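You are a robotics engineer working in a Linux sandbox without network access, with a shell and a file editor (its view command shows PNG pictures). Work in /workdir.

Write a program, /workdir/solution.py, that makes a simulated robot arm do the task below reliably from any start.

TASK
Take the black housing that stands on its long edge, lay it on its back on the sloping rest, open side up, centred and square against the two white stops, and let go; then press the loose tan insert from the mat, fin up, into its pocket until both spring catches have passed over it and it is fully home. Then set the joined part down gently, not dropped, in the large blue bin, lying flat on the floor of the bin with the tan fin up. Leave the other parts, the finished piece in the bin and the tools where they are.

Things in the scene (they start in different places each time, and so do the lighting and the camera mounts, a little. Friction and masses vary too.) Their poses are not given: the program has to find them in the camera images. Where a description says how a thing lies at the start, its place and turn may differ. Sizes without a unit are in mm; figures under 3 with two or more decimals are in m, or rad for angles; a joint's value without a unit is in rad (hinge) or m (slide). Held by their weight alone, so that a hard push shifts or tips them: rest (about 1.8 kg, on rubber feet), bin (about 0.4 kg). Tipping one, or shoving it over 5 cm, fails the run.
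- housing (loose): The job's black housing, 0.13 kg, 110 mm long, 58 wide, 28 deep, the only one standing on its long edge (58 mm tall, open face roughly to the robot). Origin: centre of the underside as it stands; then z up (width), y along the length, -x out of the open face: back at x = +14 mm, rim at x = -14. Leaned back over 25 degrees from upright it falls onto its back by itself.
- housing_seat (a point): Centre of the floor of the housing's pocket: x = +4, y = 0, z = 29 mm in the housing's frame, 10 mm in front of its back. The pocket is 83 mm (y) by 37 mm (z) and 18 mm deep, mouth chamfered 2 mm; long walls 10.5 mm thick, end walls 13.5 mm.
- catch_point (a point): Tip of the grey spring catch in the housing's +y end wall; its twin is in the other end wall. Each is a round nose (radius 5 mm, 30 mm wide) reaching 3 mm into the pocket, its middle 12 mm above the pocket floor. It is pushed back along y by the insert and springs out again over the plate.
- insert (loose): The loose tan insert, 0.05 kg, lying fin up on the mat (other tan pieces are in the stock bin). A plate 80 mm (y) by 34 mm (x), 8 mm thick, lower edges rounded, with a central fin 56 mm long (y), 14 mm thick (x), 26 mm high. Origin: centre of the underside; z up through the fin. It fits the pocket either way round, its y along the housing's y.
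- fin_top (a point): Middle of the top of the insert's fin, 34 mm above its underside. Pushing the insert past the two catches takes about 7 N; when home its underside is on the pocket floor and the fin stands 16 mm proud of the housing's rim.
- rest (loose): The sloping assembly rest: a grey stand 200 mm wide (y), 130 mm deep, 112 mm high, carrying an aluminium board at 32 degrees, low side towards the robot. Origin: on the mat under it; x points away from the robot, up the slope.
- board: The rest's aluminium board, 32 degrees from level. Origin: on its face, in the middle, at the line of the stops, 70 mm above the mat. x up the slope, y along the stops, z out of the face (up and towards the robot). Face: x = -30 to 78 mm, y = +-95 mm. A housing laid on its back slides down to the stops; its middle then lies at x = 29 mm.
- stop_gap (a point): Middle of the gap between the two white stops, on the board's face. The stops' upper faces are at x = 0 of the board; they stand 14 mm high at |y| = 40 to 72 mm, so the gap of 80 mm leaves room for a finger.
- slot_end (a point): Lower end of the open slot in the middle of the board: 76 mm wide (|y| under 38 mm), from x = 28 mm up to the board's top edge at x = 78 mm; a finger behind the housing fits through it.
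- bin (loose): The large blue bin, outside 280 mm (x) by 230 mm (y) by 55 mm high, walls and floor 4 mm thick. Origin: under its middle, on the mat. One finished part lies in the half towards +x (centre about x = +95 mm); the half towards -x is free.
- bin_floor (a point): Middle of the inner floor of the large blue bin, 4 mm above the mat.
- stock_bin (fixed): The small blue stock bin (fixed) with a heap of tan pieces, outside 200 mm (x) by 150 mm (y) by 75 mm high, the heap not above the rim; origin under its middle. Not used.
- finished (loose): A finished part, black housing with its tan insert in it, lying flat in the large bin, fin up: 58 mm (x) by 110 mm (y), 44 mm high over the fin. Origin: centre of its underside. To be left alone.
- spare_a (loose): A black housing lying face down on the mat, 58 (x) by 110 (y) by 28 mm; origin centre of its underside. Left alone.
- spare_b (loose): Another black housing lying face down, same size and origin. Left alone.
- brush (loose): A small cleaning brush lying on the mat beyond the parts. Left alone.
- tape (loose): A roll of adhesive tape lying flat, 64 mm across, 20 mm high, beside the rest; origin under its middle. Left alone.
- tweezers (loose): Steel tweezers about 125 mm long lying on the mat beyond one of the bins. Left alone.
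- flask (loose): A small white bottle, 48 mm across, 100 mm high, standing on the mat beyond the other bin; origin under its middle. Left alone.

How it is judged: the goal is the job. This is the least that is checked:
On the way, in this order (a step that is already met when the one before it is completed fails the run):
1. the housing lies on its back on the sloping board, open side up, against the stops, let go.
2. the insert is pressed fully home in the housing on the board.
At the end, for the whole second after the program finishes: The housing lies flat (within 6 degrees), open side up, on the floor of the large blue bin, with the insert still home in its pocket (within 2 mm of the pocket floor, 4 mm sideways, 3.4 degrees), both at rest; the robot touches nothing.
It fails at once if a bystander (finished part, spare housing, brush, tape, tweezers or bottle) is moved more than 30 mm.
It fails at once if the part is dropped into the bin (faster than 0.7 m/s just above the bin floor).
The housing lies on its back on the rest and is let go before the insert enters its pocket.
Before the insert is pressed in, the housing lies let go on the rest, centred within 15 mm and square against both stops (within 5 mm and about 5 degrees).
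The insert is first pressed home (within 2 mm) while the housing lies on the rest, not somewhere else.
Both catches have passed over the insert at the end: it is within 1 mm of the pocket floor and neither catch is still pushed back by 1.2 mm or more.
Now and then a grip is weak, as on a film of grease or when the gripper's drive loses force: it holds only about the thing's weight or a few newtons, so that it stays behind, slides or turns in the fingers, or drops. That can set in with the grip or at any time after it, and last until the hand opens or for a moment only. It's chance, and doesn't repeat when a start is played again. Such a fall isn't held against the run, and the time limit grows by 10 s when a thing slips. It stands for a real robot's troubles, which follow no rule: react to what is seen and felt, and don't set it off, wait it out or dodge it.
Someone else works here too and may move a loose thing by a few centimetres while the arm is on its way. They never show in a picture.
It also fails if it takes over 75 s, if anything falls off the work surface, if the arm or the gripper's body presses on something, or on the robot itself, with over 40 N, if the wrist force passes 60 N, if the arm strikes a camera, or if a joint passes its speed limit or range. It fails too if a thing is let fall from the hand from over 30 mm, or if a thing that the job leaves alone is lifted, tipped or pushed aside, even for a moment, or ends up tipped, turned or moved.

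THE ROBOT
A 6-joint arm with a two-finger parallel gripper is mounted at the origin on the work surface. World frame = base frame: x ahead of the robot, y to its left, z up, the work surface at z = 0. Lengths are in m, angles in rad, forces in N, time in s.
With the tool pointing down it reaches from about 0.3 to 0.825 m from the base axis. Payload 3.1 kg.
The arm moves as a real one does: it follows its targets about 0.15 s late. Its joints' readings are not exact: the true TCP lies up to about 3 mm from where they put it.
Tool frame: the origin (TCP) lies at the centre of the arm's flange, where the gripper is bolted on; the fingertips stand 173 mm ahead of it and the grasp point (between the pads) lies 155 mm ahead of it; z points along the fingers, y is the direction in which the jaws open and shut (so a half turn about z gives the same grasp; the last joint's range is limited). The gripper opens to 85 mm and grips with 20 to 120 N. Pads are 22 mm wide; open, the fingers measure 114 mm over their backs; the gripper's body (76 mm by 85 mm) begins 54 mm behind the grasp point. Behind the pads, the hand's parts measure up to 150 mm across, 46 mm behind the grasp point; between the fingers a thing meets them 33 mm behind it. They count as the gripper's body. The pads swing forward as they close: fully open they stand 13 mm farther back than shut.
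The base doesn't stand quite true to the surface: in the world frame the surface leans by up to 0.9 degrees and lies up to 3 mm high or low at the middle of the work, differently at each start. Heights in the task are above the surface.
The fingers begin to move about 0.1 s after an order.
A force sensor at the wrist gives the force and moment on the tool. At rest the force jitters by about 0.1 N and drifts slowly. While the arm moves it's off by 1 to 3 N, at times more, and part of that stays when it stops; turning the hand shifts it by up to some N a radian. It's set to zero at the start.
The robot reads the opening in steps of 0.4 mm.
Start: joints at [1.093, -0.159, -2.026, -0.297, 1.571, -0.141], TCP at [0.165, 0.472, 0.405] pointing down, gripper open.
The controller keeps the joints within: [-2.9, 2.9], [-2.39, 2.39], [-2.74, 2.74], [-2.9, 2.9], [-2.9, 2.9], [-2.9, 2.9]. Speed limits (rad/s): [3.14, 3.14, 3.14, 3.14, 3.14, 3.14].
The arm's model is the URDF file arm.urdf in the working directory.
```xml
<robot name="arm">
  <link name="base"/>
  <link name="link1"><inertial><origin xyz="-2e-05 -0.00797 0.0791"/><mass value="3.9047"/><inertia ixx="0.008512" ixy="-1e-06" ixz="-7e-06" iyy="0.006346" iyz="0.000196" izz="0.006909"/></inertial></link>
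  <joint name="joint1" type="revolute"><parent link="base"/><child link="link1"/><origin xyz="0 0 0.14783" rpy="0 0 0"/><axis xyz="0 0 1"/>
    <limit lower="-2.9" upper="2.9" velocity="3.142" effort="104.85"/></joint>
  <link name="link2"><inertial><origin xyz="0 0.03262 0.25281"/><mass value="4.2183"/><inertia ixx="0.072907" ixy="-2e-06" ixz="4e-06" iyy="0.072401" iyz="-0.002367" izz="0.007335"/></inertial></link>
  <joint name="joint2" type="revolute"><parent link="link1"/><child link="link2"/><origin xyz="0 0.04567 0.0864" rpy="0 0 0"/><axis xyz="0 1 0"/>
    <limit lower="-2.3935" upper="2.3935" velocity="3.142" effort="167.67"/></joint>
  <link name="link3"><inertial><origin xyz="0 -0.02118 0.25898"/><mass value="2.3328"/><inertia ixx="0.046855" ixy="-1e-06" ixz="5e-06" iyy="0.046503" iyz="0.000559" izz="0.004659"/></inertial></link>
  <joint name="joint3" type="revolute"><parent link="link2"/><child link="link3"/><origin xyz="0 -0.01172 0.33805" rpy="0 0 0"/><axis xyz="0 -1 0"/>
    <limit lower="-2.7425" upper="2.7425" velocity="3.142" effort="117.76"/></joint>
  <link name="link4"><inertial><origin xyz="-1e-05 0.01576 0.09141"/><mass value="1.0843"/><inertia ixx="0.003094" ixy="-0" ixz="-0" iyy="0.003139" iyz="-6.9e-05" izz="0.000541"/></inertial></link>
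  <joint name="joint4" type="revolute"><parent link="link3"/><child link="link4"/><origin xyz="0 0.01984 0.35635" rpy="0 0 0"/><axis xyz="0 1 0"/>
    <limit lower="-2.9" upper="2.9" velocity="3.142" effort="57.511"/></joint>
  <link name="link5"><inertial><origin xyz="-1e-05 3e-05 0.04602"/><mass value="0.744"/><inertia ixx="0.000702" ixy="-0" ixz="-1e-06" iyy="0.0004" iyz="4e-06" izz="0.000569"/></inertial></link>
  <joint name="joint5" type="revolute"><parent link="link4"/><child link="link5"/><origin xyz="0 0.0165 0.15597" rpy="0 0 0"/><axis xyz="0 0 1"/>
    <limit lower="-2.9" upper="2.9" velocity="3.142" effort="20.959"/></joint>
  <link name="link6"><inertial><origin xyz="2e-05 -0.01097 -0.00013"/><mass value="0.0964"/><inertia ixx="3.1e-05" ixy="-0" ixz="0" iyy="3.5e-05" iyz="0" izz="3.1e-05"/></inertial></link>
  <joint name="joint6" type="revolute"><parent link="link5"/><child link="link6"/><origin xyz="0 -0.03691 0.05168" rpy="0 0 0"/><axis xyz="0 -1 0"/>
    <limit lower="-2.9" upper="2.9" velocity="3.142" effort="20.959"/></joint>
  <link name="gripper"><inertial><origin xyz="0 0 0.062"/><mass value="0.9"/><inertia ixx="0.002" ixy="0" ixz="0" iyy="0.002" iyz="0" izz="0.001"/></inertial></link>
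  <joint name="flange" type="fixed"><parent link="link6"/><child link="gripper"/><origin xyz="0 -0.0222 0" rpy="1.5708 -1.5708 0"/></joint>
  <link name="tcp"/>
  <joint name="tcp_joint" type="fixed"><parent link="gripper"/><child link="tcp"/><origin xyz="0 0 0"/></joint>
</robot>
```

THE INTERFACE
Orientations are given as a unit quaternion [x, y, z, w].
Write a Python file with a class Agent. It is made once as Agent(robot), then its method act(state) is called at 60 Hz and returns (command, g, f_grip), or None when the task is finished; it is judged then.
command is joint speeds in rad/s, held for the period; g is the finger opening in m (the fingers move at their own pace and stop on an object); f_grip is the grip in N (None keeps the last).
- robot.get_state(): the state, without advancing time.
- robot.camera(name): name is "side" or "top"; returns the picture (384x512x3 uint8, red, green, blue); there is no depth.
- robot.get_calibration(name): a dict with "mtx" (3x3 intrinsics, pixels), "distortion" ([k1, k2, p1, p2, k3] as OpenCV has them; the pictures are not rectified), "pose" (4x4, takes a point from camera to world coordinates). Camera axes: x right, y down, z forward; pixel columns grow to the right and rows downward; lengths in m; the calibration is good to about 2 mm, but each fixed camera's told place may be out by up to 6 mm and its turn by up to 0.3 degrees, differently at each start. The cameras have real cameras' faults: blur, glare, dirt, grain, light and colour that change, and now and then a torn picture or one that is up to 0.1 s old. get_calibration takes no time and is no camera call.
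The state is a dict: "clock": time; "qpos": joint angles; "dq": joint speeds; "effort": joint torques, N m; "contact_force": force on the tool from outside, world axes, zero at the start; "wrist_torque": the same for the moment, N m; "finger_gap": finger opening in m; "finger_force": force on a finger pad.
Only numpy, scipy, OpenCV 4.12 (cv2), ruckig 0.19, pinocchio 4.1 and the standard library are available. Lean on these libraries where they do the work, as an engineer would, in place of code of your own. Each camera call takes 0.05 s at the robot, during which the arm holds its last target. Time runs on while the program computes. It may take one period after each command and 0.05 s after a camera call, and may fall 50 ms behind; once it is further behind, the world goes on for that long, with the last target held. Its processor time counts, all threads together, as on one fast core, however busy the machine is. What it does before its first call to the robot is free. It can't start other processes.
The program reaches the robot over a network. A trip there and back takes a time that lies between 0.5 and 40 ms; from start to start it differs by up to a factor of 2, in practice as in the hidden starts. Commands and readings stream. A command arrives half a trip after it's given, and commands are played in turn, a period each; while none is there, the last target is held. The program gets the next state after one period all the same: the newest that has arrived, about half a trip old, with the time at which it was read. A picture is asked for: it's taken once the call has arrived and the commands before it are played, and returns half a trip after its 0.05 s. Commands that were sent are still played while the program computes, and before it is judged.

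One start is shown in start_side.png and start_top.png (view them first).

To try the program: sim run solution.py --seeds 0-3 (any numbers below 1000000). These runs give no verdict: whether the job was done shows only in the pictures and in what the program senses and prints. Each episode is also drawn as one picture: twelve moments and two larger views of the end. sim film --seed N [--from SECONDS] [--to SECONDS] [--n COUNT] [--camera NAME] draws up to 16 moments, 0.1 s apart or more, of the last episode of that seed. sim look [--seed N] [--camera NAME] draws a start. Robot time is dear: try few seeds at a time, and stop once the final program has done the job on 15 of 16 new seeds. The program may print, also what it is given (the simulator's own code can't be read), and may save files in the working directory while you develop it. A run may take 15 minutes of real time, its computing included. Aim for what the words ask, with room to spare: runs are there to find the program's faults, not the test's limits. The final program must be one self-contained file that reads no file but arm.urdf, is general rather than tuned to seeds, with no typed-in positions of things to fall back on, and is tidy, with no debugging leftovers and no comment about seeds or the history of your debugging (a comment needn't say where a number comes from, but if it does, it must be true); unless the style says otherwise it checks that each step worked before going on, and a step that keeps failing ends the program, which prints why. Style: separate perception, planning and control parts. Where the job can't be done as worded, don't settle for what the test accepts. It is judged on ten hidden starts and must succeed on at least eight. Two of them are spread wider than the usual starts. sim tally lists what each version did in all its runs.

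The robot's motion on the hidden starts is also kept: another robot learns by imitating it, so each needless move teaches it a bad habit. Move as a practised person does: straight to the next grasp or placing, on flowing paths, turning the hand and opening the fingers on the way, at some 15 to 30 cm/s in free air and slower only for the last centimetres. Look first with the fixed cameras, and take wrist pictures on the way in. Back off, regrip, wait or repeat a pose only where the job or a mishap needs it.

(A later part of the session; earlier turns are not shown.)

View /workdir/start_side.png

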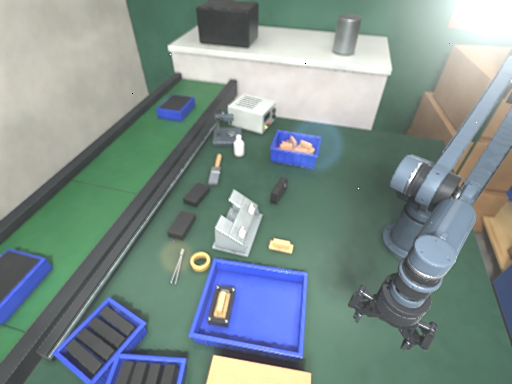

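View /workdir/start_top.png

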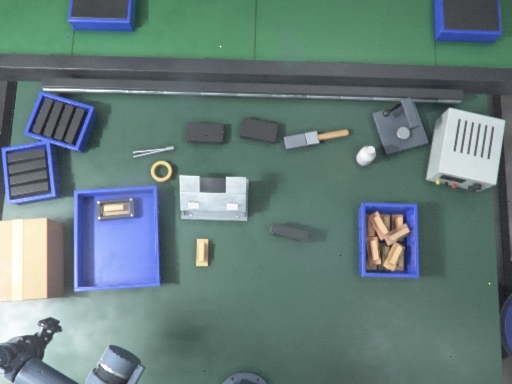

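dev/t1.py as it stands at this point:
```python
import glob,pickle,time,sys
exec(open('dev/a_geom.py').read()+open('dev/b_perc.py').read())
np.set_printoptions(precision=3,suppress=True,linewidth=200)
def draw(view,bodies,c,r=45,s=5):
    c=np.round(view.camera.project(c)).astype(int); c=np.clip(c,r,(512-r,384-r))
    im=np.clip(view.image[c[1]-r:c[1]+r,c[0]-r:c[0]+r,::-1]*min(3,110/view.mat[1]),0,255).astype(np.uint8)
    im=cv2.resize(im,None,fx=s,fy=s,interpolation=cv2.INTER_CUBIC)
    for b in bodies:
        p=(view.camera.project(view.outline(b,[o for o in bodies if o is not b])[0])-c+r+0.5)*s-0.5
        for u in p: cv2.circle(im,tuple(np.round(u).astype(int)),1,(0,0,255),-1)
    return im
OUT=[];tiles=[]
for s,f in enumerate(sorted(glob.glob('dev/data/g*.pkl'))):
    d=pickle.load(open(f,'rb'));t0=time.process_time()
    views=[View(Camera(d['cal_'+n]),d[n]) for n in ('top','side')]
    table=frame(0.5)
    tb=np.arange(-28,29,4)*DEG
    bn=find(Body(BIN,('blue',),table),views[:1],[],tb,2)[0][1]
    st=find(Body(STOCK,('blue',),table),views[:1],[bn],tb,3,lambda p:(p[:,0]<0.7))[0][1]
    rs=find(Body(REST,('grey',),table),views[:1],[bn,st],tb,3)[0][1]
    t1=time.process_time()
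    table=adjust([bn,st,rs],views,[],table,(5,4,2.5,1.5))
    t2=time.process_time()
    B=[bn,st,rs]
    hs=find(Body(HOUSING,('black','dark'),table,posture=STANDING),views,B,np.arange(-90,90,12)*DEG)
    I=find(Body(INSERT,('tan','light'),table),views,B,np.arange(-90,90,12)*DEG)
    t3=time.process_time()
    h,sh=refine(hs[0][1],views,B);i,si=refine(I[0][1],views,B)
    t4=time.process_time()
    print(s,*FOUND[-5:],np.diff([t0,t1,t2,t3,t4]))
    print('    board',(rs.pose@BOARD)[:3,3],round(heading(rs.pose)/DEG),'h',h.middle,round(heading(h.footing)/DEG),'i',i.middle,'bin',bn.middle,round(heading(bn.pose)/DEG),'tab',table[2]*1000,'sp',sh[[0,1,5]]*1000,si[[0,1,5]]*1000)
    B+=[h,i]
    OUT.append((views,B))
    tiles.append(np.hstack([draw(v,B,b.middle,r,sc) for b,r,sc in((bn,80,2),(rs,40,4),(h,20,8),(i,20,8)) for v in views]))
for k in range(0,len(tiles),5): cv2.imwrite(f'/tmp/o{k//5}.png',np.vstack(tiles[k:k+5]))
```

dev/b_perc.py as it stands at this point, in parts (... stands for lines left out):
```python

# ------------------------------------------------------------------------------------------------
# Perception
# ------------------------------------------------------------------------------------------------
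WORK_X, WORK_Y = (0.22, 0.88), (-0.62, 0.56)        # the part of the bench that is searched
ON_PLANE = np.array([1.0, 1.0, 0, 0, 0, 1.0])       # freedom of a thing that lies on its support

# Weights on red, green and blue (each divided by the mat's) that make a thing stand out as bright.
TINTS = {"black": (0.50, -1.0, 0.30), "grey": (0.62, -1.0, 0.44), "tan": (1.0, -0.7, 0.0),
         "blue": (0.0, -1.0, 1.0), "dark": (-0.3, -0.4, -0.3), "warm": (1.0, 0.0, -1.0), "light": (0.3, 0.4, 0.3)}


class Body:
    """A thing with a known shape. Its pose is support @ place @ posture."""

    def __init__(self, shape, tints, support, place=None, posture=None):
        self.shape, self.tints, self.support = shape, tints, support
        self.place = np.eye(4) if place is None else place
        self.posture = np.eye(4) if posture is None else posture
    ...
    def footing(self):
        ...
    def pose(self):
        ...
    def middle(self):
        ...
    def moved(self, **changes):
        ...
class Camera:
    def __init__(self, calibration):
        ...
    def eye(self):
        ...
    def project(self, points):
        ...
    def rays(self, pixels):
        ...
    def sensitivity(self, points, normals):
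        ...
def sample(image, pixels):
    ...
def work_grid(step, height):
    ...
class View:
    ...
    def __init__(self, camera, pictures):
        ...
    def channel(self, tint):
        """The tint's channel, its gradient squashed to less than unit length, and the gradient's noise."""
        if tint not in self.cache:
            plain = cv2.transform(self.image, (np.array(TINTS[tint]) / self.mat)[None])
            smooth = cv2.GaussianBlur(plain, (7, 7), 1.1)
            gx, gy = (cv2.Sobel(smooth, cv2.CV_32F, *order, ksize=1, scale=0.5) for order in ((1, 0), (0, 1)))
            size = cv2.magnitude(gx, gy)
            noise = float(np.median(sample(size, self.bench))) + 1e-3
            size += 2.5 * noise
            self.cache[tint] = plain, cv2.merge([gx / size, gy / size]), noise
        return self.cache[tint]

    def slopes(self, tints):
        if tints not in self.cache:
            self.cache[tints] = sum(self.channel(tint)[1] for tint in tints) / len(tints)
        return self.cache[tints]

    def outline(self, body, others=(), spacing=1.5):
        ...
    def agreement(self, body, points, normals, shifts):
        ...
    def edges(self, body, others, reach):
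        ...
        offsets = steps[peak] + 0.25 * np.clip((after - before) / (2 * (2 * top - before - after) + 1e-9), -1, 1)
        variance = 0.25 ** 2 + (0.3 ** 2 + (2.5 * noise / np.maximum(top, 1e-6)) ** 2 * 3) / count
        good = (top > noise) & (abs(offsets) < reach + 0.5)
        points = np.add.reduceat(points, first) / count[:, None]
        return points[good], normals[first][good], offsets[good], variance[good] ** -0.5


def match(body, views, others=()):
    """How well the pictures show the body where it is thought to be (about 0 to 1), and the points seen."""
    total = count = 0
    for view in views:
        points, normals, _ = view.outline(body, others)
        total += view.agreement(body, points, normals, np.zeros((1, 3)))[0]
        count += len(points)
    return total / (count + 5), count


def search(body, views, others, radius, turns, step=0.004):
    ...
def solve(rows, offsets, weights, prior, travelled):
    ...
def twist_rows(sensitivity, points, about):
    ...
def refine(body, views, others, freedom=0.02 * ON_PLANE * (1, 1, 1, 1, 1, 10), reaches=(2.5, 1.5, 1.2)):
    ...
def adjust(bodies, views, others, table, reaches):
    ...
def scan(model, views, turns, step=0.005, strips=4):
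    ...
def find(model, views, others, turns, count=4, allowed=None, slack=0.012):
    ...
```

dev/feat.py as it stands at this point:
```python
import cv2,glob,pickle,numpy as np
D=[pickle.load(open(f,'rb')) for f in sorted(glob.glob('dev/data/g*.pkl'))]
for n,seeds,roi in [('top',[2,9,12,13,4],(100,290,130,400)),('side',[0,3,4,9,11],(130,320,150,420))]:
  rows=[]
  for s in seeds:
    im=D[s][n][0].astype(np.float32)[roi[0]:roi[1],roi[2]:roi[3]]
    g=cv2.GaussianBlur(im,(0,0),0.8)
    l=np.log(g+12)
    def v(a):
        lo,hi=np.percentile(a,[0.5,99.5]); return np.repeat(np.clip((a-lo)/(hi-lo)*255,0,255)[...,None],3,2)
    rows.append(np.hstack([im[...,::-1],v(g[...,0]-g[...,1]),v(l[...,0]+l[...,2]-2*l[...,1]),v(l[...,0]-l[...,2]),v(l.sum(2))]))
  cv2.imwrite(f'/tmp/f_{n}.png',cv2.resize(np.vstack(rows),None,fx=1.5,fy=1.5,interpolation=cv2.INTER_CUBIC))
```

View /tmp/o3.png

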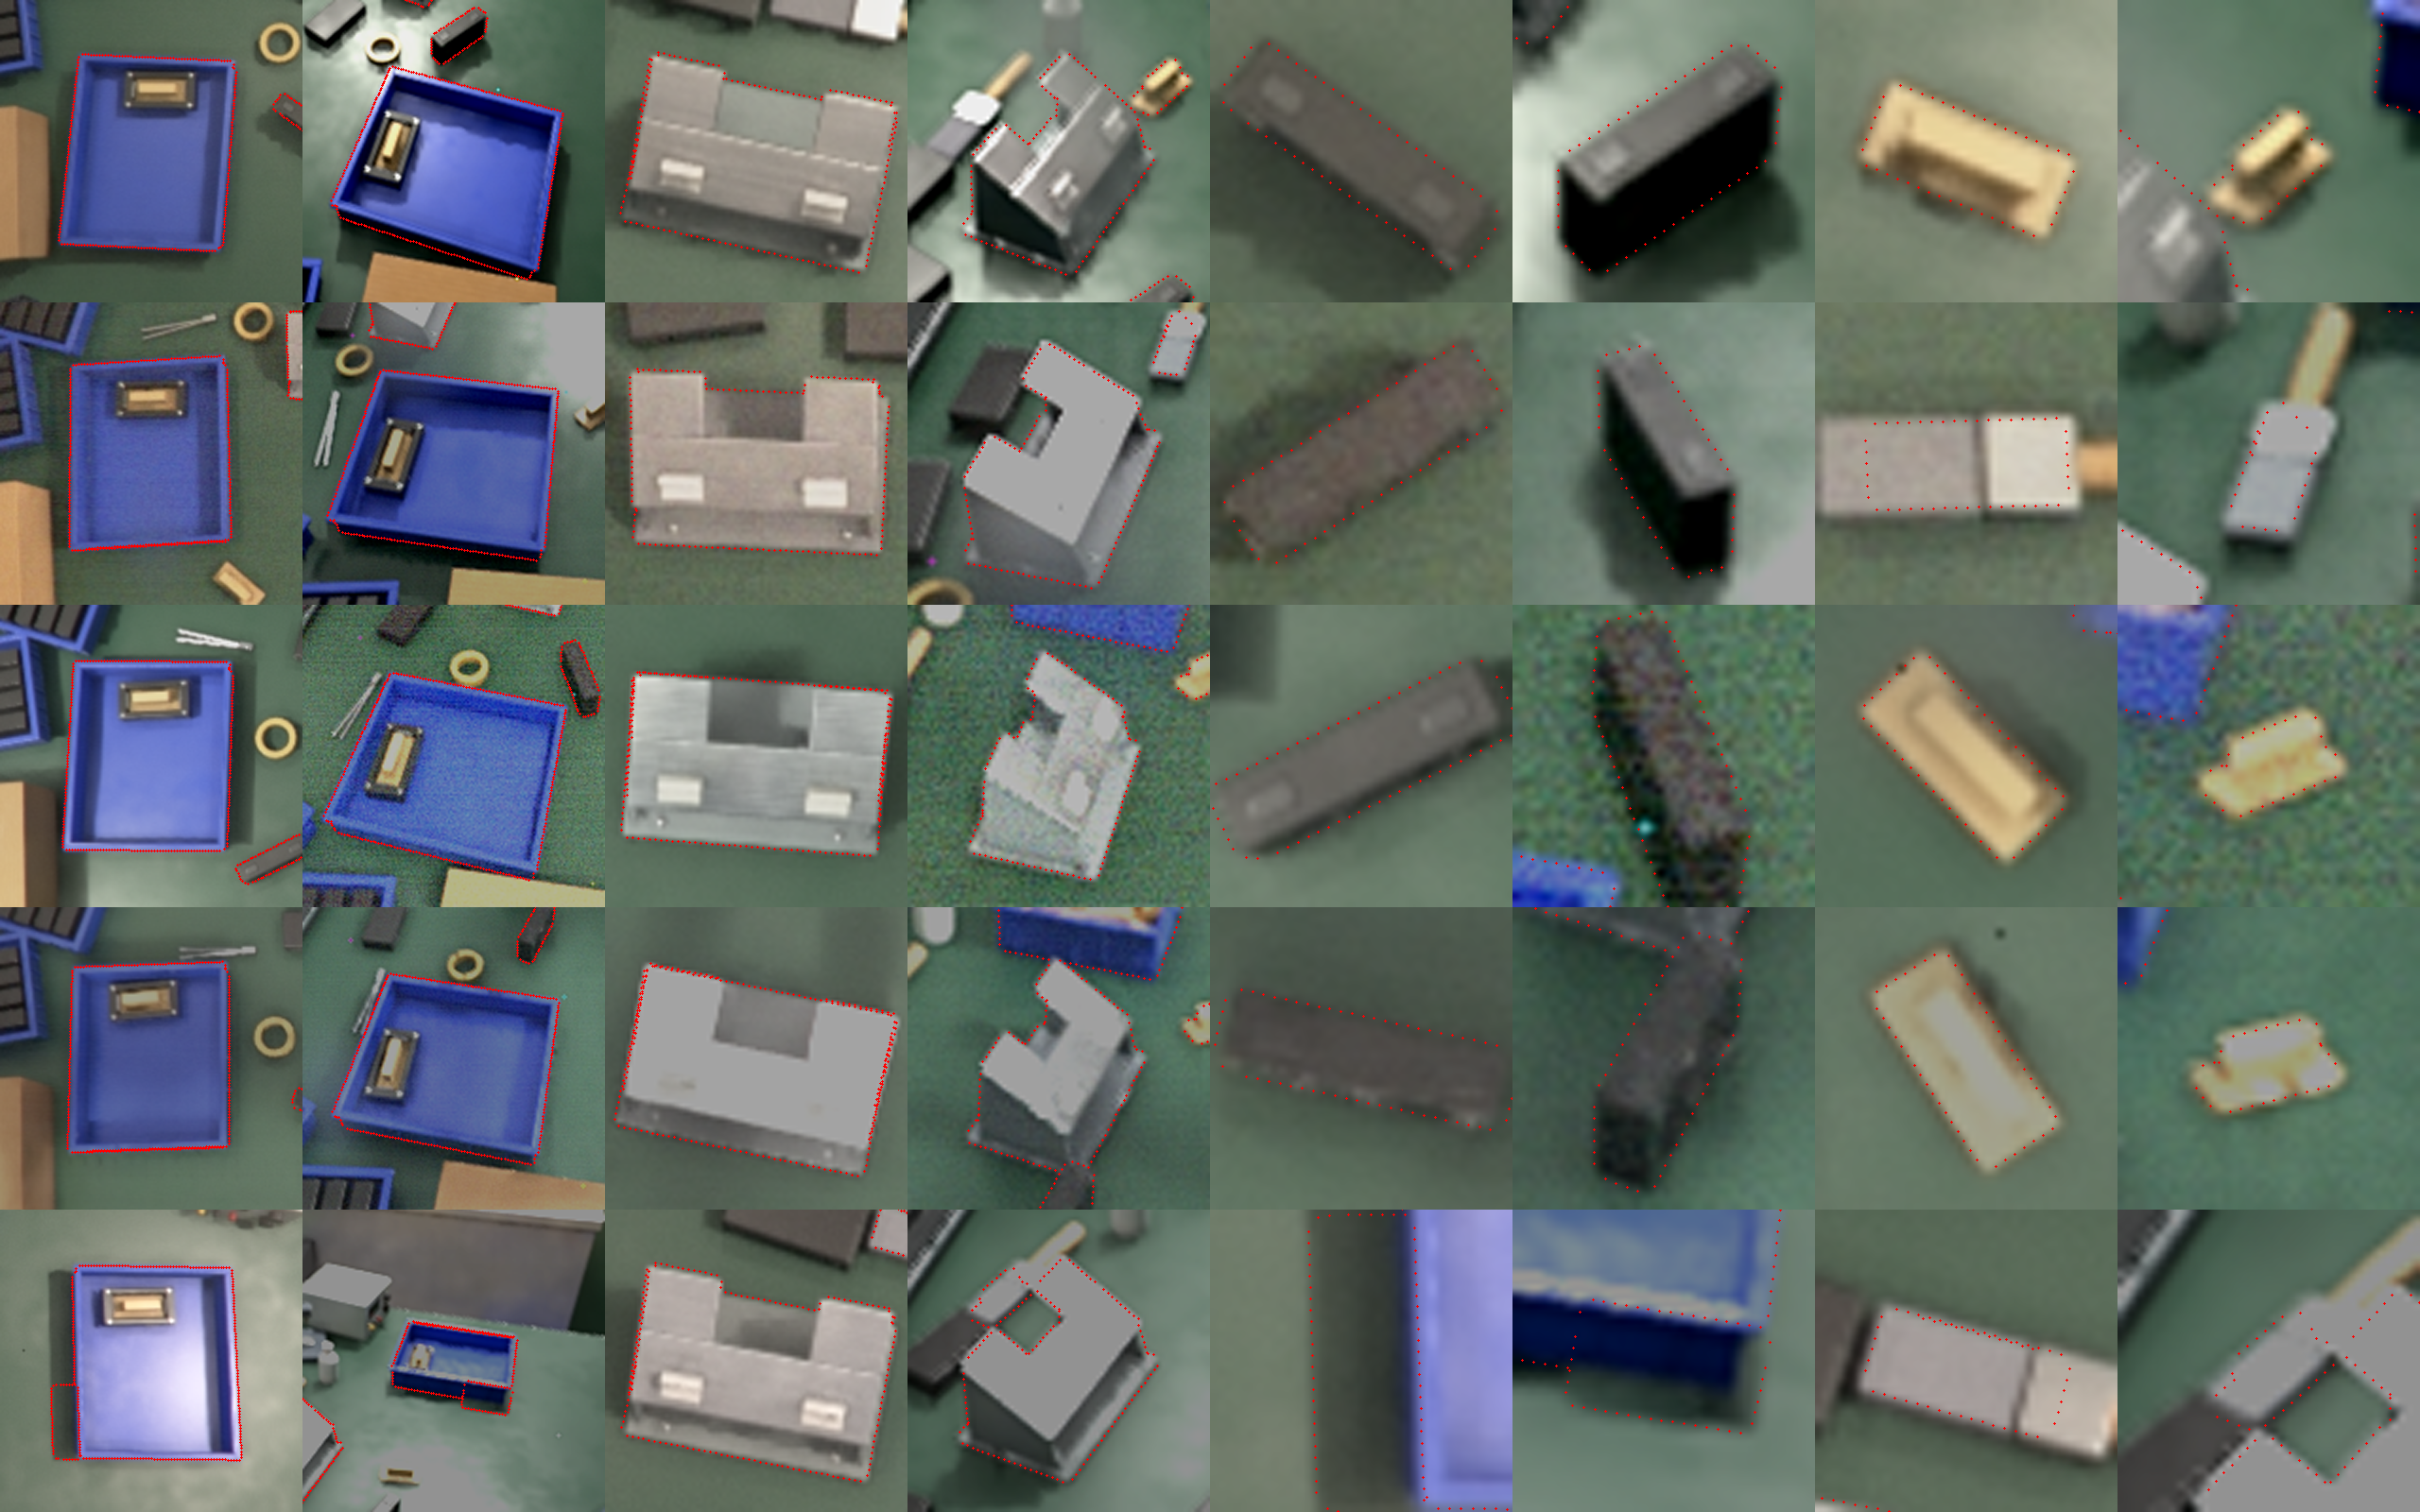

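```bash
cd /workdir; python - <<'E'
s=open('dev/b_perc.py').read()
a=s.index('# Weights on red');b=s.index('class Body')
s=s[:a]+'''# Channels in which a thing looks brighter than what is round it: weights on red, green and blue
# (each divided by the mat's), and whether to divide by brightness, which takes shadows out.
TINTS = {"black": ((0.57, -1.0, 0.35), True), "grey": ((0.62, -1.0, 0.44), True),
         "tan": ((1.0, -0.5, -0.5), False), "blue": ((0.0, -1.0, 1.0), False),
         "dark": ((-0.2, -0.6, -0.2), False), "light": ((0.8, 0.2, 0.0), False)}


'''+s[b:]
s=s.replace('''            plain = cv2.transform(self.image, (np.array(TINTS[tint]) / self.mat)[None])
''','''            weights, ratio = TINTS[tint]
            plain = cv2.transform(self.image, (weights / self.mat)[None])
            if ratio:
                plain /= cv2.GaussianBlur(cv2.transform(self.image, (1 / 3 / self.mat)[None]), (3, 3), 0.5) + 0.25
''')
s=s.replace('''            self.cache[tints] = sum(self.channel(tint)[1] for tint in tints) / len(tints)''','''            self.cache[tints] = cv2.addWeighted(self.channel(tints[0])[1], 0.75, self.channel(tints[-1])[1], 0.25, 0)''')
s=s.replace('''def match(''','''def looks(body, view, others=()):
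    """Median colour just inside the body's outline over that just outside it."""
    points, normals, _ = view.outline(body, others)
    if len(points) < 10:
        return np.ones(3)
    pixels = view.camera.project(points)[:, None] + normals[:, None] * np.array([-3.0, -2.0, 4.0, 6.0])[:, None]
    colours = sample(view.image, pixels) + 5
    return np.median(colours[:, :2], (0, 1)) / np.median(colours[:, 2:], (0, 1))


def match(''')
open('dev/b_perc.py','w').write(s)
s=open('dev/t1.py').read()
s=s.replace("    B+=[h,i]","""    for nm,L,g in (('h',hs,GT[s][:2]),('i',I,GT[s][2:])):
        print('    ',nm,*[('*' if np.linalg.norm(views[0].camera.project(b.middle)-g)<8 else ' ')+'%.2f'%sc+str(np.round(np.r_[looks(b,views[0],B),looks(b,views[1],B)],1)) for sc,b in L[:3]])
    B+=[h,i]""").replace("OUT=[]","GT=[(358,257,222,235),(324,235,211,259),(311,230,183,238),(174,238,311,218),(306,216,200,237),(349,268,169,270),(192,253,292,259),(334,263,217,253),(301,211,156,245),(179,240,326,273),(291,223,190,227),(299,213,207,236),(322,220,186,220),(286,253,161,227),(314,213,180,250),(205,226,331,208),(272,227,170,289),(182,259,348,267),(215,228,335,272),(208,236,262,242)]\nOUT=[]")
s=s.replace("    print('    board'","    if 0:print('    board'")
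open('dev/t1.py','w').write(s)
E
OMP_NUM_THREADS=1 python dev/t1.py
```

```text
0 [0.94, 0.34] [0.92, 0.41, 0.37] [0.82, 0.41, 0.39] [0.39, 0.35, 0.41, 0.41] [0.86, 0.7, 0.66, 0.57] [1.026 0.167 0.715 0.041]
     h  0.41[1.1 0.9 1.  1.1 0.5 0.7] *0.41[1.2 1.  1.1 0.8 0.3 0.3]  0.39[0.7 0.6 0.9 1.1 0.8 2.4]
     i *0.86[2.1 1.5 1.3 5.2 2.2 2. ]  0.70[1.8 1.4 1.3 6.4 2.5 2.5]  0.66[1.7 1.4 1.7 3.1 1.7 2.4]
1 [0.94, 0.74] [0.93, 0.39, 0.34] [0.67, 0.33, 0.27] [0.42, 0.33, 0.34, 0.41] [0.85, 0.71, 0.59, 0.66] [0.94  0.142 0.648 0.041]
     h *0.42[1.  0.9 1.  0.5 0.3 0.4]  0.41[1.  0.8 0.9 1.1 0.8 1. ]  0.34[0.8 0.9 1.  0.9 0.7 1.7]
     i *0.85[2.2 1.6 1.4 2.2 1.6 1.6]  0.71[1.7 1.3 1.2 3.1 1.8 1.9]  0.66[1.6 1.4 1.5 1.7 1.3 1.5]
2 [0.86, 0.45] [0.85, 0.36, 0.15] [0.67, 0.26, 0.18] [0.58, 0.29, 0.37, 0.33] [0.83, 0.63, 0.59, 0.55] [0.879 0.142 0.724 0.043]
     h *0.58[1.  0.8 0.9 0.8 0.5 0.6]  0.37[1.1 0.8 1.  1.1 0.9 1. ]  0.33[1.1 0.9 1.  1.1 0.8 0.9]
     i *0.83[2.2 1.6 1.4 2.6 1.7 1.8]  0.63[1.7 1.2 1.1 2.5 1.7 1.6]  0.59[1.9 1.4 1.7 1.9 1.5 1.8]
3 [0.94, 0.53] [0.92, 0.36, 0.51] [0.8, 0.36, 0.33] [0.55, 0.3, 0.36, 0.38] [0.8, 0.66, 0.67, 0.56] [1.061 0.211 0.953 0.047]
     h *0.55[1.3 1.1 1.1 0.9 0.7 0.8]  0.38[0.5 0.6 0.8 1.  0.8 1.3]  0.36[1.  0.9 0.9 1.9 1.2 1.4]
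     i *0.80[2.3 1.6 1.4 1.8 1.3 1.6]  0.67[1.7 1.5 1.7 2.1 1.3 1.8]  0.66[1.6 1.3 1.2 2.3 1.4 1.9]
4 [0.94, 0.44] [0.93, 0.43, 0.4] [0.71, 0.3, 0.35] [0.51, 0.35, 0.33, 0.3] [0.79, 0.64, 0.51, 0.52] [1.043 0.188 0.922 0.044]
     h *0.51[1.1 0.9 1.  0.8 0.5 0.5]  0.35[0.7 0.8 1.3 1.  0.8 2. ]  0.33[0.7 0.8 1.1 1.  1.1 1.9]
     i *0.79[2.3 1.6 1.4 2.8 1.8 1.4]  0.64[1.8 1.3 1.2 2.8 1.8 1.9]  0.52[1.8 1.5 1.8 2.  1.7 2.4]
5 [0.92, 0.58] [0.89, 0.41, 0.4] [0.77, 0.31, 0.35] [0.51, 0.39, 0.32, 0.36] [0.83, 0.63, 0.67, 0.59] [1.083 0.202 0.897 0.043]
     h *0.51[1.3 1.1 1.2 0.9 0.5 0.5]  0.39[1.1 0.9 1.  0.9 0.6 0.7]  0.36[1.8 1.5 1.7 2.2 1.4 1.8]
     i *0.83[2.3 1.7 1.5 2.8 2.  1.8]  0.67[2.  1.6 1.9 3.1 2.  2.8]  0.63[1.8 1.3 1.2 3.5 2.1 2.3]
6 [0.93, 0.51] [0.91, 0.43, 0.48] [0.78, 0.33, 0.31] [0.53, 0.36, 0.36, 0.44] [0.81, 0.64, 0.61, 0.62] [1.11  0.203 0.927 0.043]
     h *0.53[1.  0.8 0.9 1.  0.9 1. ]  0.44[1.  0.8 0.9 1.  0.8 0.9]  0.36[0.8 0.8 1.2 1.1 1.1 1.1]
     i *0.81[2.4 1.6 1.5 1.5 1.2 1.2]  0.64[1.6 1.2 1.  1.5 1.2 1.3]  0.62[1.6 1.4 1.7 1.6 1.3 1.4]
7 [0.94, 0.58] [0.94, 0.41, 0.42] [0.8, 0.21, 0.19] [0.52, 0.38, 0.3, 0.35] [0.82, 0.65, 0.59, 0.61] [1.105 0.196 0.974 0.045]
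     h *0.52[1.  0.8 0.9 1.1 0.8 0.8]  0.38[0.5 0.5 0.8 0.7 0.7 1. ]  0.35[1.1 1.  1.1 1.  0.7 0.8]
     i *0.82[2.2 1.6 1.4 1.6 1.2 1.3]  0.65[1.6 1.2 1.1 2.  1.3 1.6]  0.61[1.4 1.3 1.5 1.9 1.3 1.6]
8 [0.85, 0.58] [0.77, 0.27, 0.28] [0.59, 0.21, 0.23] [0.36, 0.3, 0.31, 0.3] [0.82, 0.63, 0.57, 0.43] [1.102 0.2   0.966 0.046]
     h *0.36[1.2 1.  1.1 0.9 0.5 0.7]  0.31[0.7 0.7 1.2 1.  0.8 1.6]  0.30[0.7 0.8 1.3 1.3 1.1 2.5]
     i *0.82[2.5 1.7 1.5 2.9 1.8 1.3]  0.63[1.9 1.3 1.2 3.1 1.8 1.7]  0.57[2.2 1.7 2.1 2.6 1.7 2.3]
9 [0.72, 0.34] [0.79, 0.36, 0.32] [0.61, 0.25, 0.21] [0.47, 0.37, 0.24, 0.25] [0.77, 0.58, 0.56, 0.45] [1.178 0.191 0.897 0.046]
     h *0.47[1.  0.8 0.9 0.6 0.4 0.5]  0.37[1.1 0.9 1.  1.  0.4 0.6]  0.25[1.6 1.3 1.5 3.2 1.6 2.3]
     i *0.77[1.7 1.4 1.3 6.4 2.4 2.1]  0.58[1.5 1.2 1.1 6.  1.8 1.9]  0.56[1.8 1.4 1.7 5.8 2.5 4. ]
10 [0.92, 0.62] [0.92, 0.46, 0.4] [0.77, 0.36, 0.29] [0.53, 0.41, 0.36, 0.4] [0.87, 0.62, 0.61, 0.47] [1.131 0.222 0.913 0.049]
     h *0.53[1.1 0.9 1.  0.9 0.7 0.7]  0.41[0.5 0.5 0.8 1.  0.9 1.8]  0.40[1.  1.  1.  0.8 0.6 0.7]
     i *0.87[2.2 1.6 1.5 2.8 2.  1.7]  0.62[1.6 1.1 1.  2.6 1.5 1.2]  0.61[1.9 1.5 1.9 1.9 1.4 1.8]
11 [0.92, 0.49] [0.88, 0.39, 0.22] [0.76, 0.33, 0.28] [0.38, 0.42, 0.38, 0.36] [0.77, 0.6, 0.52, 0.38] [1.09  0.199 0.957 0.046]
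     h  0.42[1.1 0.9 1.  1.1 0.8 0.9] *0.38[1.  0.8 0.9 0.2 0.2 0.2]  0.38[0.8 0.8 1.1 1.1 0.7 1. ]
     i *0.77[2.2 1.7 1.5 1.3 1.1 1.1]  0.60[1.9 1.5 1.7 2.  1.4 1.8]  0.52[1.3 1.1 1.  1.5 1.1 1.1]
12 [0.87, 0.46] [0.85, 0.47, 0.48] [0.28, 0.33, 0.27] [0.3, 0.32, 0.33, 0.26] [0.44, 0.44, 0.44, 0.36] [1.11  0.196 0.863 0.044]
     h  0.33[1.  1.  1.  1.  0.8 0.9]  0.32[0.9 0.9 1.2 0.9 0.8 1.2]  0.30[0.9 0.9 1.2 1.1 1.2 1.2]
     i  0.44[1.1 1.  1.  1.2 1.1 1.2]  0.44[1.1 1.  1.1 1.2 1.2 1.2]  0.44[1.2 1.1 1.1 1.3 1.1 1.2]
13 [0.85, 0.5] [0.78, 0.37, 0.31] [0.61, 0.25, 0.25] [0.49, 0.3, 0.32, 0.29] [0.78, 0.6, 0.6, 0.47] [1.157 0.205 0.996 0.047]
     h *0.49[1.  0.9 1.  0.7 0.4 0.6]  0.32[0.6 0.6 0.8 1.  0.8 1.1]  0.30[1.  0.8 0.9 1.  0.7 0.9]
     i *0.78[1.7 1.3 1.1 3.5 1.9 1.8]  0.60[2.  1.5 1.8 3.1 1.9 2.6]  0.60[1.6 1.2 1.1 4.4 2.1 2.1]
14 [0.92, 0.58] [0.9, 0.41, 0.44] [0.72, 0.24, 0.2] [0.44, 0.33, 0.34, 0.22] [0.85, 0.6, 0.5, 0.45] [1.14  0.187 0.857 0.044]
     h *0.44[1.  0.8 0.9 1.2 0.8 0.9]  0.34[1.2 1.1 1.2 1.6 1.2 1.3]  0.33[0.7 0.8 1.2 0.9 0.7 0.7]
     i *0.85[2.2 1.6 1.4 3.5 1.9 1.7]  0.60[1.3 1.1 1.3 1.9 1.4 1.7]  0.50[1.4 1.2 1.  2.4 1.7 1.8]
15 [0.92, 0.36] [0.91, 0.44, 0.3] [0.74, 0.19, 0.28] [0.49, 0.38, 0.34, 0.29] [0.79, 0.59, 0.51, 0.51] [1.071 0.197 0.913 0.046]
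     h *0.49[1.  0.8 0.9 0.1 0.1 0.1]  0.38[0.7 0.8 1.2 0.9 0.7 0.8]  0.34[1.1 1.  1.  1.2 1.  1.1]
     i *0.79[1.7 1.4 1.2 1.8 1.2 1.1]  0.59[1.5 1.3 1.5 1.3 1.1 1.3]  0.51[1.1 1.  0.9 1.4 1.1 1. ]
16 [0.86, 0.44] [0.82, 0.35, 0.36] [0.62, 0.25, 0.25] [0.34, 0.28, 0.28, 0.23] [0.62, 0.56, 0.51, 0.26] [1.138 0.21  0.983 0.048]
     h *0.34[1.1 0.9 1.  0.1 0.2 0.1]  0.28[1.1 0.9 1.  1.3 1.1 1.2]  0.28[0.9 1.  1.5 1.  1.  1. ]
     i *0.62[2.5 1.7 1.5 1.  1.  1. ]  0.56[1.3 1.  0.9 2.1 1.4 1.3]  0.51[1.7 1.5 1.7 1.9 1.5 1.8]
17 [0.94, 0.69] [0.93, 0.44, 0.43] [0.84, 0.37, 0.28] [0.51, 0.34, 0.35, 0.34] [0.8, 0.63, 0.54, 0.56] [1.094 0.193 0.852 0.044]
     h *0.51[1.  0.8 0.9 0.7 0.6 0.6]  0.35[0.5 0.5 0.9 1.  0.8 1.7]  0.34[1.  0.8 1.  0.9 0.6 0.8]
     i *0.80[2.1 1.5 1.4 2.2 1.6 1.5]  0.63[1.6 1.1 1.  2.4 1.6 1.6]  0.56[1.9 1.5 1.8 2.1 1.4 1.9]
18 [0.92, 0.35] [0.91, 0.36, 0.34] [0.78, 0.39, 0.31] [0.55, 0.36, 0.43, 0.34] [0.8, 0.63, 0.66, 0.48] [1.199 0.21  0.968 0.045]
     h *0.55[1.  0.8 0.9 0.8 0.7 0.7]  0.43[1.  0.8 0.9 1.  0.7 0.8]  0.36[0.7 0.8 1.1 1.1 1.  1.4]
     i *0.80[1.6 1.4 1.3 1.9 1.4 1.5]  0.66[1.7 1.4 1.6 2.  1.4 1.7]  0.63[1.3 1.  0.9 2.  1.4 1.3]
19 [0.93, 0.6] [0.93, 0.43, 0.33] [0.79, 0.35, 0.22] [0.45, 0.3, 0.37, 0.39] [0.69, 0.61, 0.62, 0.42] [1.161 0.206 0.976 0.045]
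     h *0.45[1.  0.9 1.  0.4 0.3 0.3]  0.39[1.1 0.9 1.  1.  0.8 0.8]  0.37[0.8 0.8 1.2 0.9 0.9 1. ]
     i *0.69[2.3 1.6 1.4 1.  1.  0.9]  0.62[1.9 1.5 1.8 1.7 1.4 1.6]  0.61[1.5 1.1 1.  1.7 1.3 1.4]
```

```bash
cd /workdir; cat > dev/dims.py <<'E'
import glob,pickle,time,sys
exec(open('dev/a_geom.py').read()+open('dev/b_perc.py').read())
from multiprocessing import Pool
np.set_printoptions(precision=2,suppress=True,linewidth=200)
S=[]
for s,f in enumerate(sorted(glob.glob('dev/data/g*.pkl'))):
    if s==12: continue
    d=pickle.load(open(f,'rb'))
    views=[View(Camera(d['cal_'+n]),d[n]) for n in ('top','side')];table=frame(0.5)
    tb=np.arange(-16,17,4)*DEG
    bn=find(Body(BIN,('blue',),table),views[:1],[],tb,1)[0][1]
    st=find(Body(STOCK,('blue',),table),views[:1],[bn],tb,1,lambda p:(p[:,0]<0.7))[0][1]
    rs=find(Body(REST,('grey',),table),views[:1],[bn,st],tb,1)[0][1]
    p0=[v.camera.pose.copy() for v in views]
    table=adjust([bn,st,rs],views,[],table,(5,4,2.5,1.5,1.5))
    S.append((views,[bn,st,rs],table))
    print(s,table[2,[0,1,3]]*1000,*[np.r_[(inv(a)@v.camera.pose)[:3,3]*1000,pin.log3((inv(a)@v.camera.pose)[:3,:3])/DEG] for a,v in zip(p0,views)])
from collections import defaultdict
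R=defaultdict(list)
for views,B,t in S:
  for k,v in enumerate(views):
    for nm,b in zip(('bin','stock','rest'),B):
        p,n,o,w=v.edges(b,[x for x in B if x is not b],2)
        loc=apply(inv(b.pose),p); sen=np.linalg.norm(v.camera.sensitivity(p,n),axis=1)
        A=b.shape.corners[:,Shape.EDGES[:,0]].reshape(-1,3);C=b.shape.corners[:,Shape.EDGES[:,1]].reshape(-1,3)
        for l,oo in zip(loc,o/sen*1000):
            dd=np.linalg.norm(l-A,axis=1)+np.linalg.norm(l-C,axis=1)-np.linalg.norm(A-C,axis=1);e=dd.argmin()
            R[(nm,k,tuple(np.round(A[e]*1000).astype(int).tolist()),tuple(np.round(C[e]*1000).astype(int).tolist()))].append(oo)
for k in sorted(R):
    if len(R[k])>10: print(k,len(R[k]),'%.1f +- %.1f'%(np.median(R[k]),np.std(R[k])))
E
OMP_NUM_THREADS=1 python dev/dims.py
```

```text
0 [-5.74  7.85  2.03] [ 0.38 -1.4   3.38  0.02  0.18  0.03] [ 1.84  1.66  0.34 -0.13 -0.04  0.06]
1 [-4.19 13.41  1.72] [ 0.43  1.42  3.63 -0.15  0.07 -0.12] [-0.85  0.2  -0.17  0.07 -0.02  0.15]
2 [ 2.31 12.51  2.23] [-0.77 -0.45  4.99 -0.04 -0.06 -0.04] [ 1.45 -0.09  0.35  0.13  0.08  0.05]
3 [-0.1   1.05  0.62] [ 0.01 -2.1   4.08  0.05  0.07  0.21] [ 2.63 -1.27 -2.06  0.05 -0.09 -0.09]
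4 [-6.2 -0.3  1.5] [ 0.17 -0.42  3.2   0.05 -0.04 -0.15] [ 0.95  0.45 -0.02  0.01  0.15  0.13]
5 [ 7.28 -4.19  1.06] [-1.03 -0.82  3.26  0.02 -0.02  0.14] [ 1.54 -1.01  0.13 -0.01 -0.03 -0.1 ]
6 [3.21 6.43 2.97] [ 0.22  1.12  3.49 -0.09 -0.02 -0.08] [-0.67  2.43  1.89 -0.03  0.03  0.06]
7 [8.31 2.6  0.91] [-1.14  0.64  1.14 -0.06 -0.06 -0.23] [-0.17 -0.23  1.47 -0.03  0.18  0.13]
8 [-3.44  0.68  3.05] [-1.58 -0.65  2.91  0.04 -0.12  0.19] [ 1.32  2.26  3.7  -0.03 -0.09 -0.1 ]
9 [-6.02  1.72  0.79] [-1.05  1.88  4.5  -0.12 -0.05 -0.23] [-0.67 -3.08 -1.05  0.13  0.09  0.2 ]
10 [-5.57  7.14  1.77] [-1.12  0.4   4.2  -0.06 -0.04 -0.16] [ 0.41 -0.85  0.6   0.07  0.08  0.16]
11 [ 8.58 -6.31  2.2 ] [-0.26  0.2   1.55 -0.07 -0.09 -0.22] [ 0.18  2.34  2.45 -0.12  0.17  0.17]
13 [0.68 2.63 1.59] [ 0.37  1.27  3.91 -0.14  0.09 -0.01] [-0.75 -0.26 -0.45 -0.01 -0.08  0.05]
14 [ 9.14 -1.87  1.82] [ 0.44 -1.3   3.68  0.03  0.05 -0.  ] [ 1.67  1.07 -0.23 -0.09  0.09 -0.01]
15 [ 4.7  11.98  1.26] [-0.07  0.75  2.15 -0.04  0.02  0.03] [-0.36  0.33  0.53  0.05 -0.   -0.06]
16 [6.95 1.83 2.27] [ 0.24 -1.25  2.48  0.07 -0.09 -0.17] [ 1.61  2.49  1.52 -0.03  0.25  0.08]
17 [10.33 10.05  3.29] [ 1.55 -1.19  4.61  0.04  0.13 -0.07] [ 1.45  3.52  0.6  -0.14  0.15  0.01]
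18 [14.86  4.71  2.67] [-1.02  0.28  4.66 -0.09 -0.09  0.  ] [ 0.66  0.36  1.64  0.04  0.07 -0.03]
19 [13.12 18.95  2.15] [ 0.98 -0.3   1.48 -0.    0.04  0.16] [ 0.2   3.3   1.48  0.02 -0.02 -0.19]
('bin', 0, (-145, -120, 51), (-145, 120, 51)) 99 0.8 +- 0.6
('bin', 0, (-145, -120, 51), (145, -120, 51)) 12 2.5 +- 0.7
('bin', 0, (-145, -120, 55), (-145, 120, 55)) 72 0.9 +- 0.3
('bin', 0, (-145, -120, 55), (145, -120, 55)) 71 -0.3 +- 0.7
('bin', 0, (-145, 120, 51), (145, 120, 51)) 25 1.5 +- 0.7
('bin', 0, (-145, 120, 55), (145, 120, 55)) 123 -0.6 +- 0.6
('bin', 0, (-140, -115, 0), (-140, 115, 0)) 39 1.8 +- 0.9
('bin', 0, (-140, -115, 0), (140, -115, 0)) 117 -1.2 +- 0.8
('bin', 0, (-140, 115, 0), (140, 115, 0)) 69 -0.3 +- 0.8
('bin', 0, (140, -115, 0), (140, -115, 55)) 12 2.6 +- 1.0
('bin', 0, (145, -120, 55), (145, 120, 55)) 163 1.3 +- 0.5
('bin', 1, (-145, -120, 51), (-145, 120, 51)) 28 2.2 +- 0.6
('bin', 1, (-145, -120, 55), (-145, 120, 55)) 95 0.9 +- 1.0
('bin', 1, (-145, -120, 55), (145, -120, 55)) 160 0.8 +- 1.7
('bin', 1, (-145, 120, 51), (145, 120, 51)) 17 3.0 +- 1.6
('bin', 1, (-140, -115, 0), (-140, 115, 0)) 14 2.5 +- 2.6
('bin', 1, (-140, -115, 55), (140, -115, 55)) 42 2.7 +- 2.1
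('bin', 1, (-140, 115, 0), (140, 115, 0)) 168 0.5 +- 1.9
('bin', 1, (140, 115, 0), (140, 115, 55)) 19 0.8 +- 1.7
('bin', 1, (145, -120, 55), (145, 120, 55)) 120 1.4 +- 1.9
('rest', 0, (-65, -100, 0), (-65, 100, 0)) 133 -0.7 +- 0.6
('rest', 0, (-65, -100, 0), (65, -100, 0)) 22 0.5 +- 0.8
('rest', 0, (-65, -100, 8), (65, -100, 8)) 54 0.6 +- 1.0
('rest', 0, (-65, 100, 8), (65, 100, 8)) 56 -0.2 +- 1.0
('rest', 0, (-45, -95, 54), (4, -95, 85)) 22 0.8 +- 0.8
('rest', 0, (-45, 95, 54), (4, 95, 85)) 33 0.6 +- 0.7
('rest', 0, (-43, -94, 48), (48, -94, 104)) 33 2.0 +- 0.8
('rest', 0, (-43, 94, 48), (48, 94, 104)) 37 1.8 +- 0.6
('rest', 0, (4, -95, 85), (46, -95, 111)) 25 0.5 +- 1.0
('rest', 0, (4, 95, 85), (46, 95, 111)) 34 0.4 +- 0.6
('rest', 0, (7, 38, 80), (49, 38, 106)) 15 1.2 +- 1.2
('rest', 0, (48, -94, 104), (48, -86, 104)) 19 1.0 +- 0.8
('rest', 0, (48, 86, 104), (48, 94, 104)) 19 0.5 +- 0.7
('rest', 0, (49, -95, 106), (49, -38, 106)) 38 -1.0 +- 0.6
('rest', 0, (49, 38, 106), (49, 95, 106)) 38 -1.0 +- 0.7
('rest', 0, (65, -100, 8), (65, 100, 8)) 65 0.1 +- 0.7
('rest', 1, (-65, -100, 0), (-65, 100, 0)) 77 0.8 +- 1.4
('rest', 1, (-65, -100, 8), (65, -100, 8)) 19 -0.4 +- 1.1
('rest', 1, (-65, 100, 0), (65, 100, 0)) 71 1.7 +- 1.3
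('rest', 1, (-54, -94, 8), (-43, -94, 48)) 18 1.1 +- 2.6
('rest', 1, (-45, -95, 54), (-45, 95, 54)) 19 3.4 +- 1.2
('rest', 1, (-45, -95, 54), (4, -95, 85)) 38 1.1 +- 1.9
('rest', 1, (4, -95, 85), (46, -95, 111)) 35 0.9 +- 1.4
('rest', 1, (4, 38, 85), (46, 38, 111)) 16 1.3 +- 1.1
('rest', 1, (7, -38, 80), (49, -38, 106)) 19 2.9 +- 1.7
('rest', 1, (49, -95, 106), (49, -38, 106)) 14 1.4 +- 1.1
('rest', 1, (49, 38, 106), (49, 95, 106)) 17 0.8 +- 0.7
('rest', 1, (54, -86, 8), (48, -86, 104)) 20 1.2 +- 3.1
('rest', 1, (54, 94, 8), (48, 94, 104)) 29 0.1 +- 2.3
('rest', 1, (65, -100, 8), (65, 100, 8)) 43 0.7 +- 1.4
('stock', 0, (-105, -80, 71), (-105, 80, 71)) 85 1.2 +- 0.5
('stock', 0, (-105, -80, 75), (-105, 80, 75)) 24 0.8 +- 0.3
('stock', 0, (-105, -80, 75), (105, -80, 75)) 96 0.3 +- 0.6
('stock', 0, (-105, 80, 71), (105, 80, 71)) 12 2.2 +- 0.8
('stock', 0, (-105, 80, 75), (105, 80, 75)) 56 0.4 +- 0.5
('stock', 0, (-100, -75, 0), (-100, 75, 0)) 53 1.5 +- 1.1
('stock', 0, (-100, -75, 0), (100, -75, 0)) 44 0.1 +- 1.6
('stock', 0, (-100, 75, 0), (100, 75, 0)) 57 0.2 +- 1.3
('stock', 0, (100, 75, 0), (100, 75, 75)) 12 0.5 +- 1.0
('stock', 0, (105, -80, 75), (105, 80, 75)) 114 1.4 +- 0.4
('stock', 1, (-105, -80, 71), (-105, 80, 71)) 25 2.4 +- 2.2
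('stock', 1, (-105, -80, 75), (-105, 80, 75)) 28 0.8 +- 2.0
('stock', 1, (-105, -80, 75), (105, -80, 75)) 105 0.4 +- 2.0
('stock', 1, (-105, 80, 71), (105, 80, 71)) 19 3.7 +- 2.2
('stock', 1, (-100, -75, 0), (-100, -75, 75)) 11 2.7 +- 2.2
('stock', 1, (-100, -75, 0), (-100, 75, 0)) 30 -1.5 +- 1.7
('stock', 1, (-100, -75, 75), (100, -75, 75)) 49 3.0 +- 1.4
('stock', 1, (-100, 75, 0), (-100, 75, 75)) 14 0.1 +- 1.2
('stock', 1, (-100, 75, 0), (100, 75, 0)) 110 0.6 +- 1.4
('stock', 1, (100, 75, 0), (100, 75, 75)) 34 0.5 +- 1.9
('stock', 1, (105, -80, 75), (105, 80, 75)) 64 1.1 +- 1.8
```

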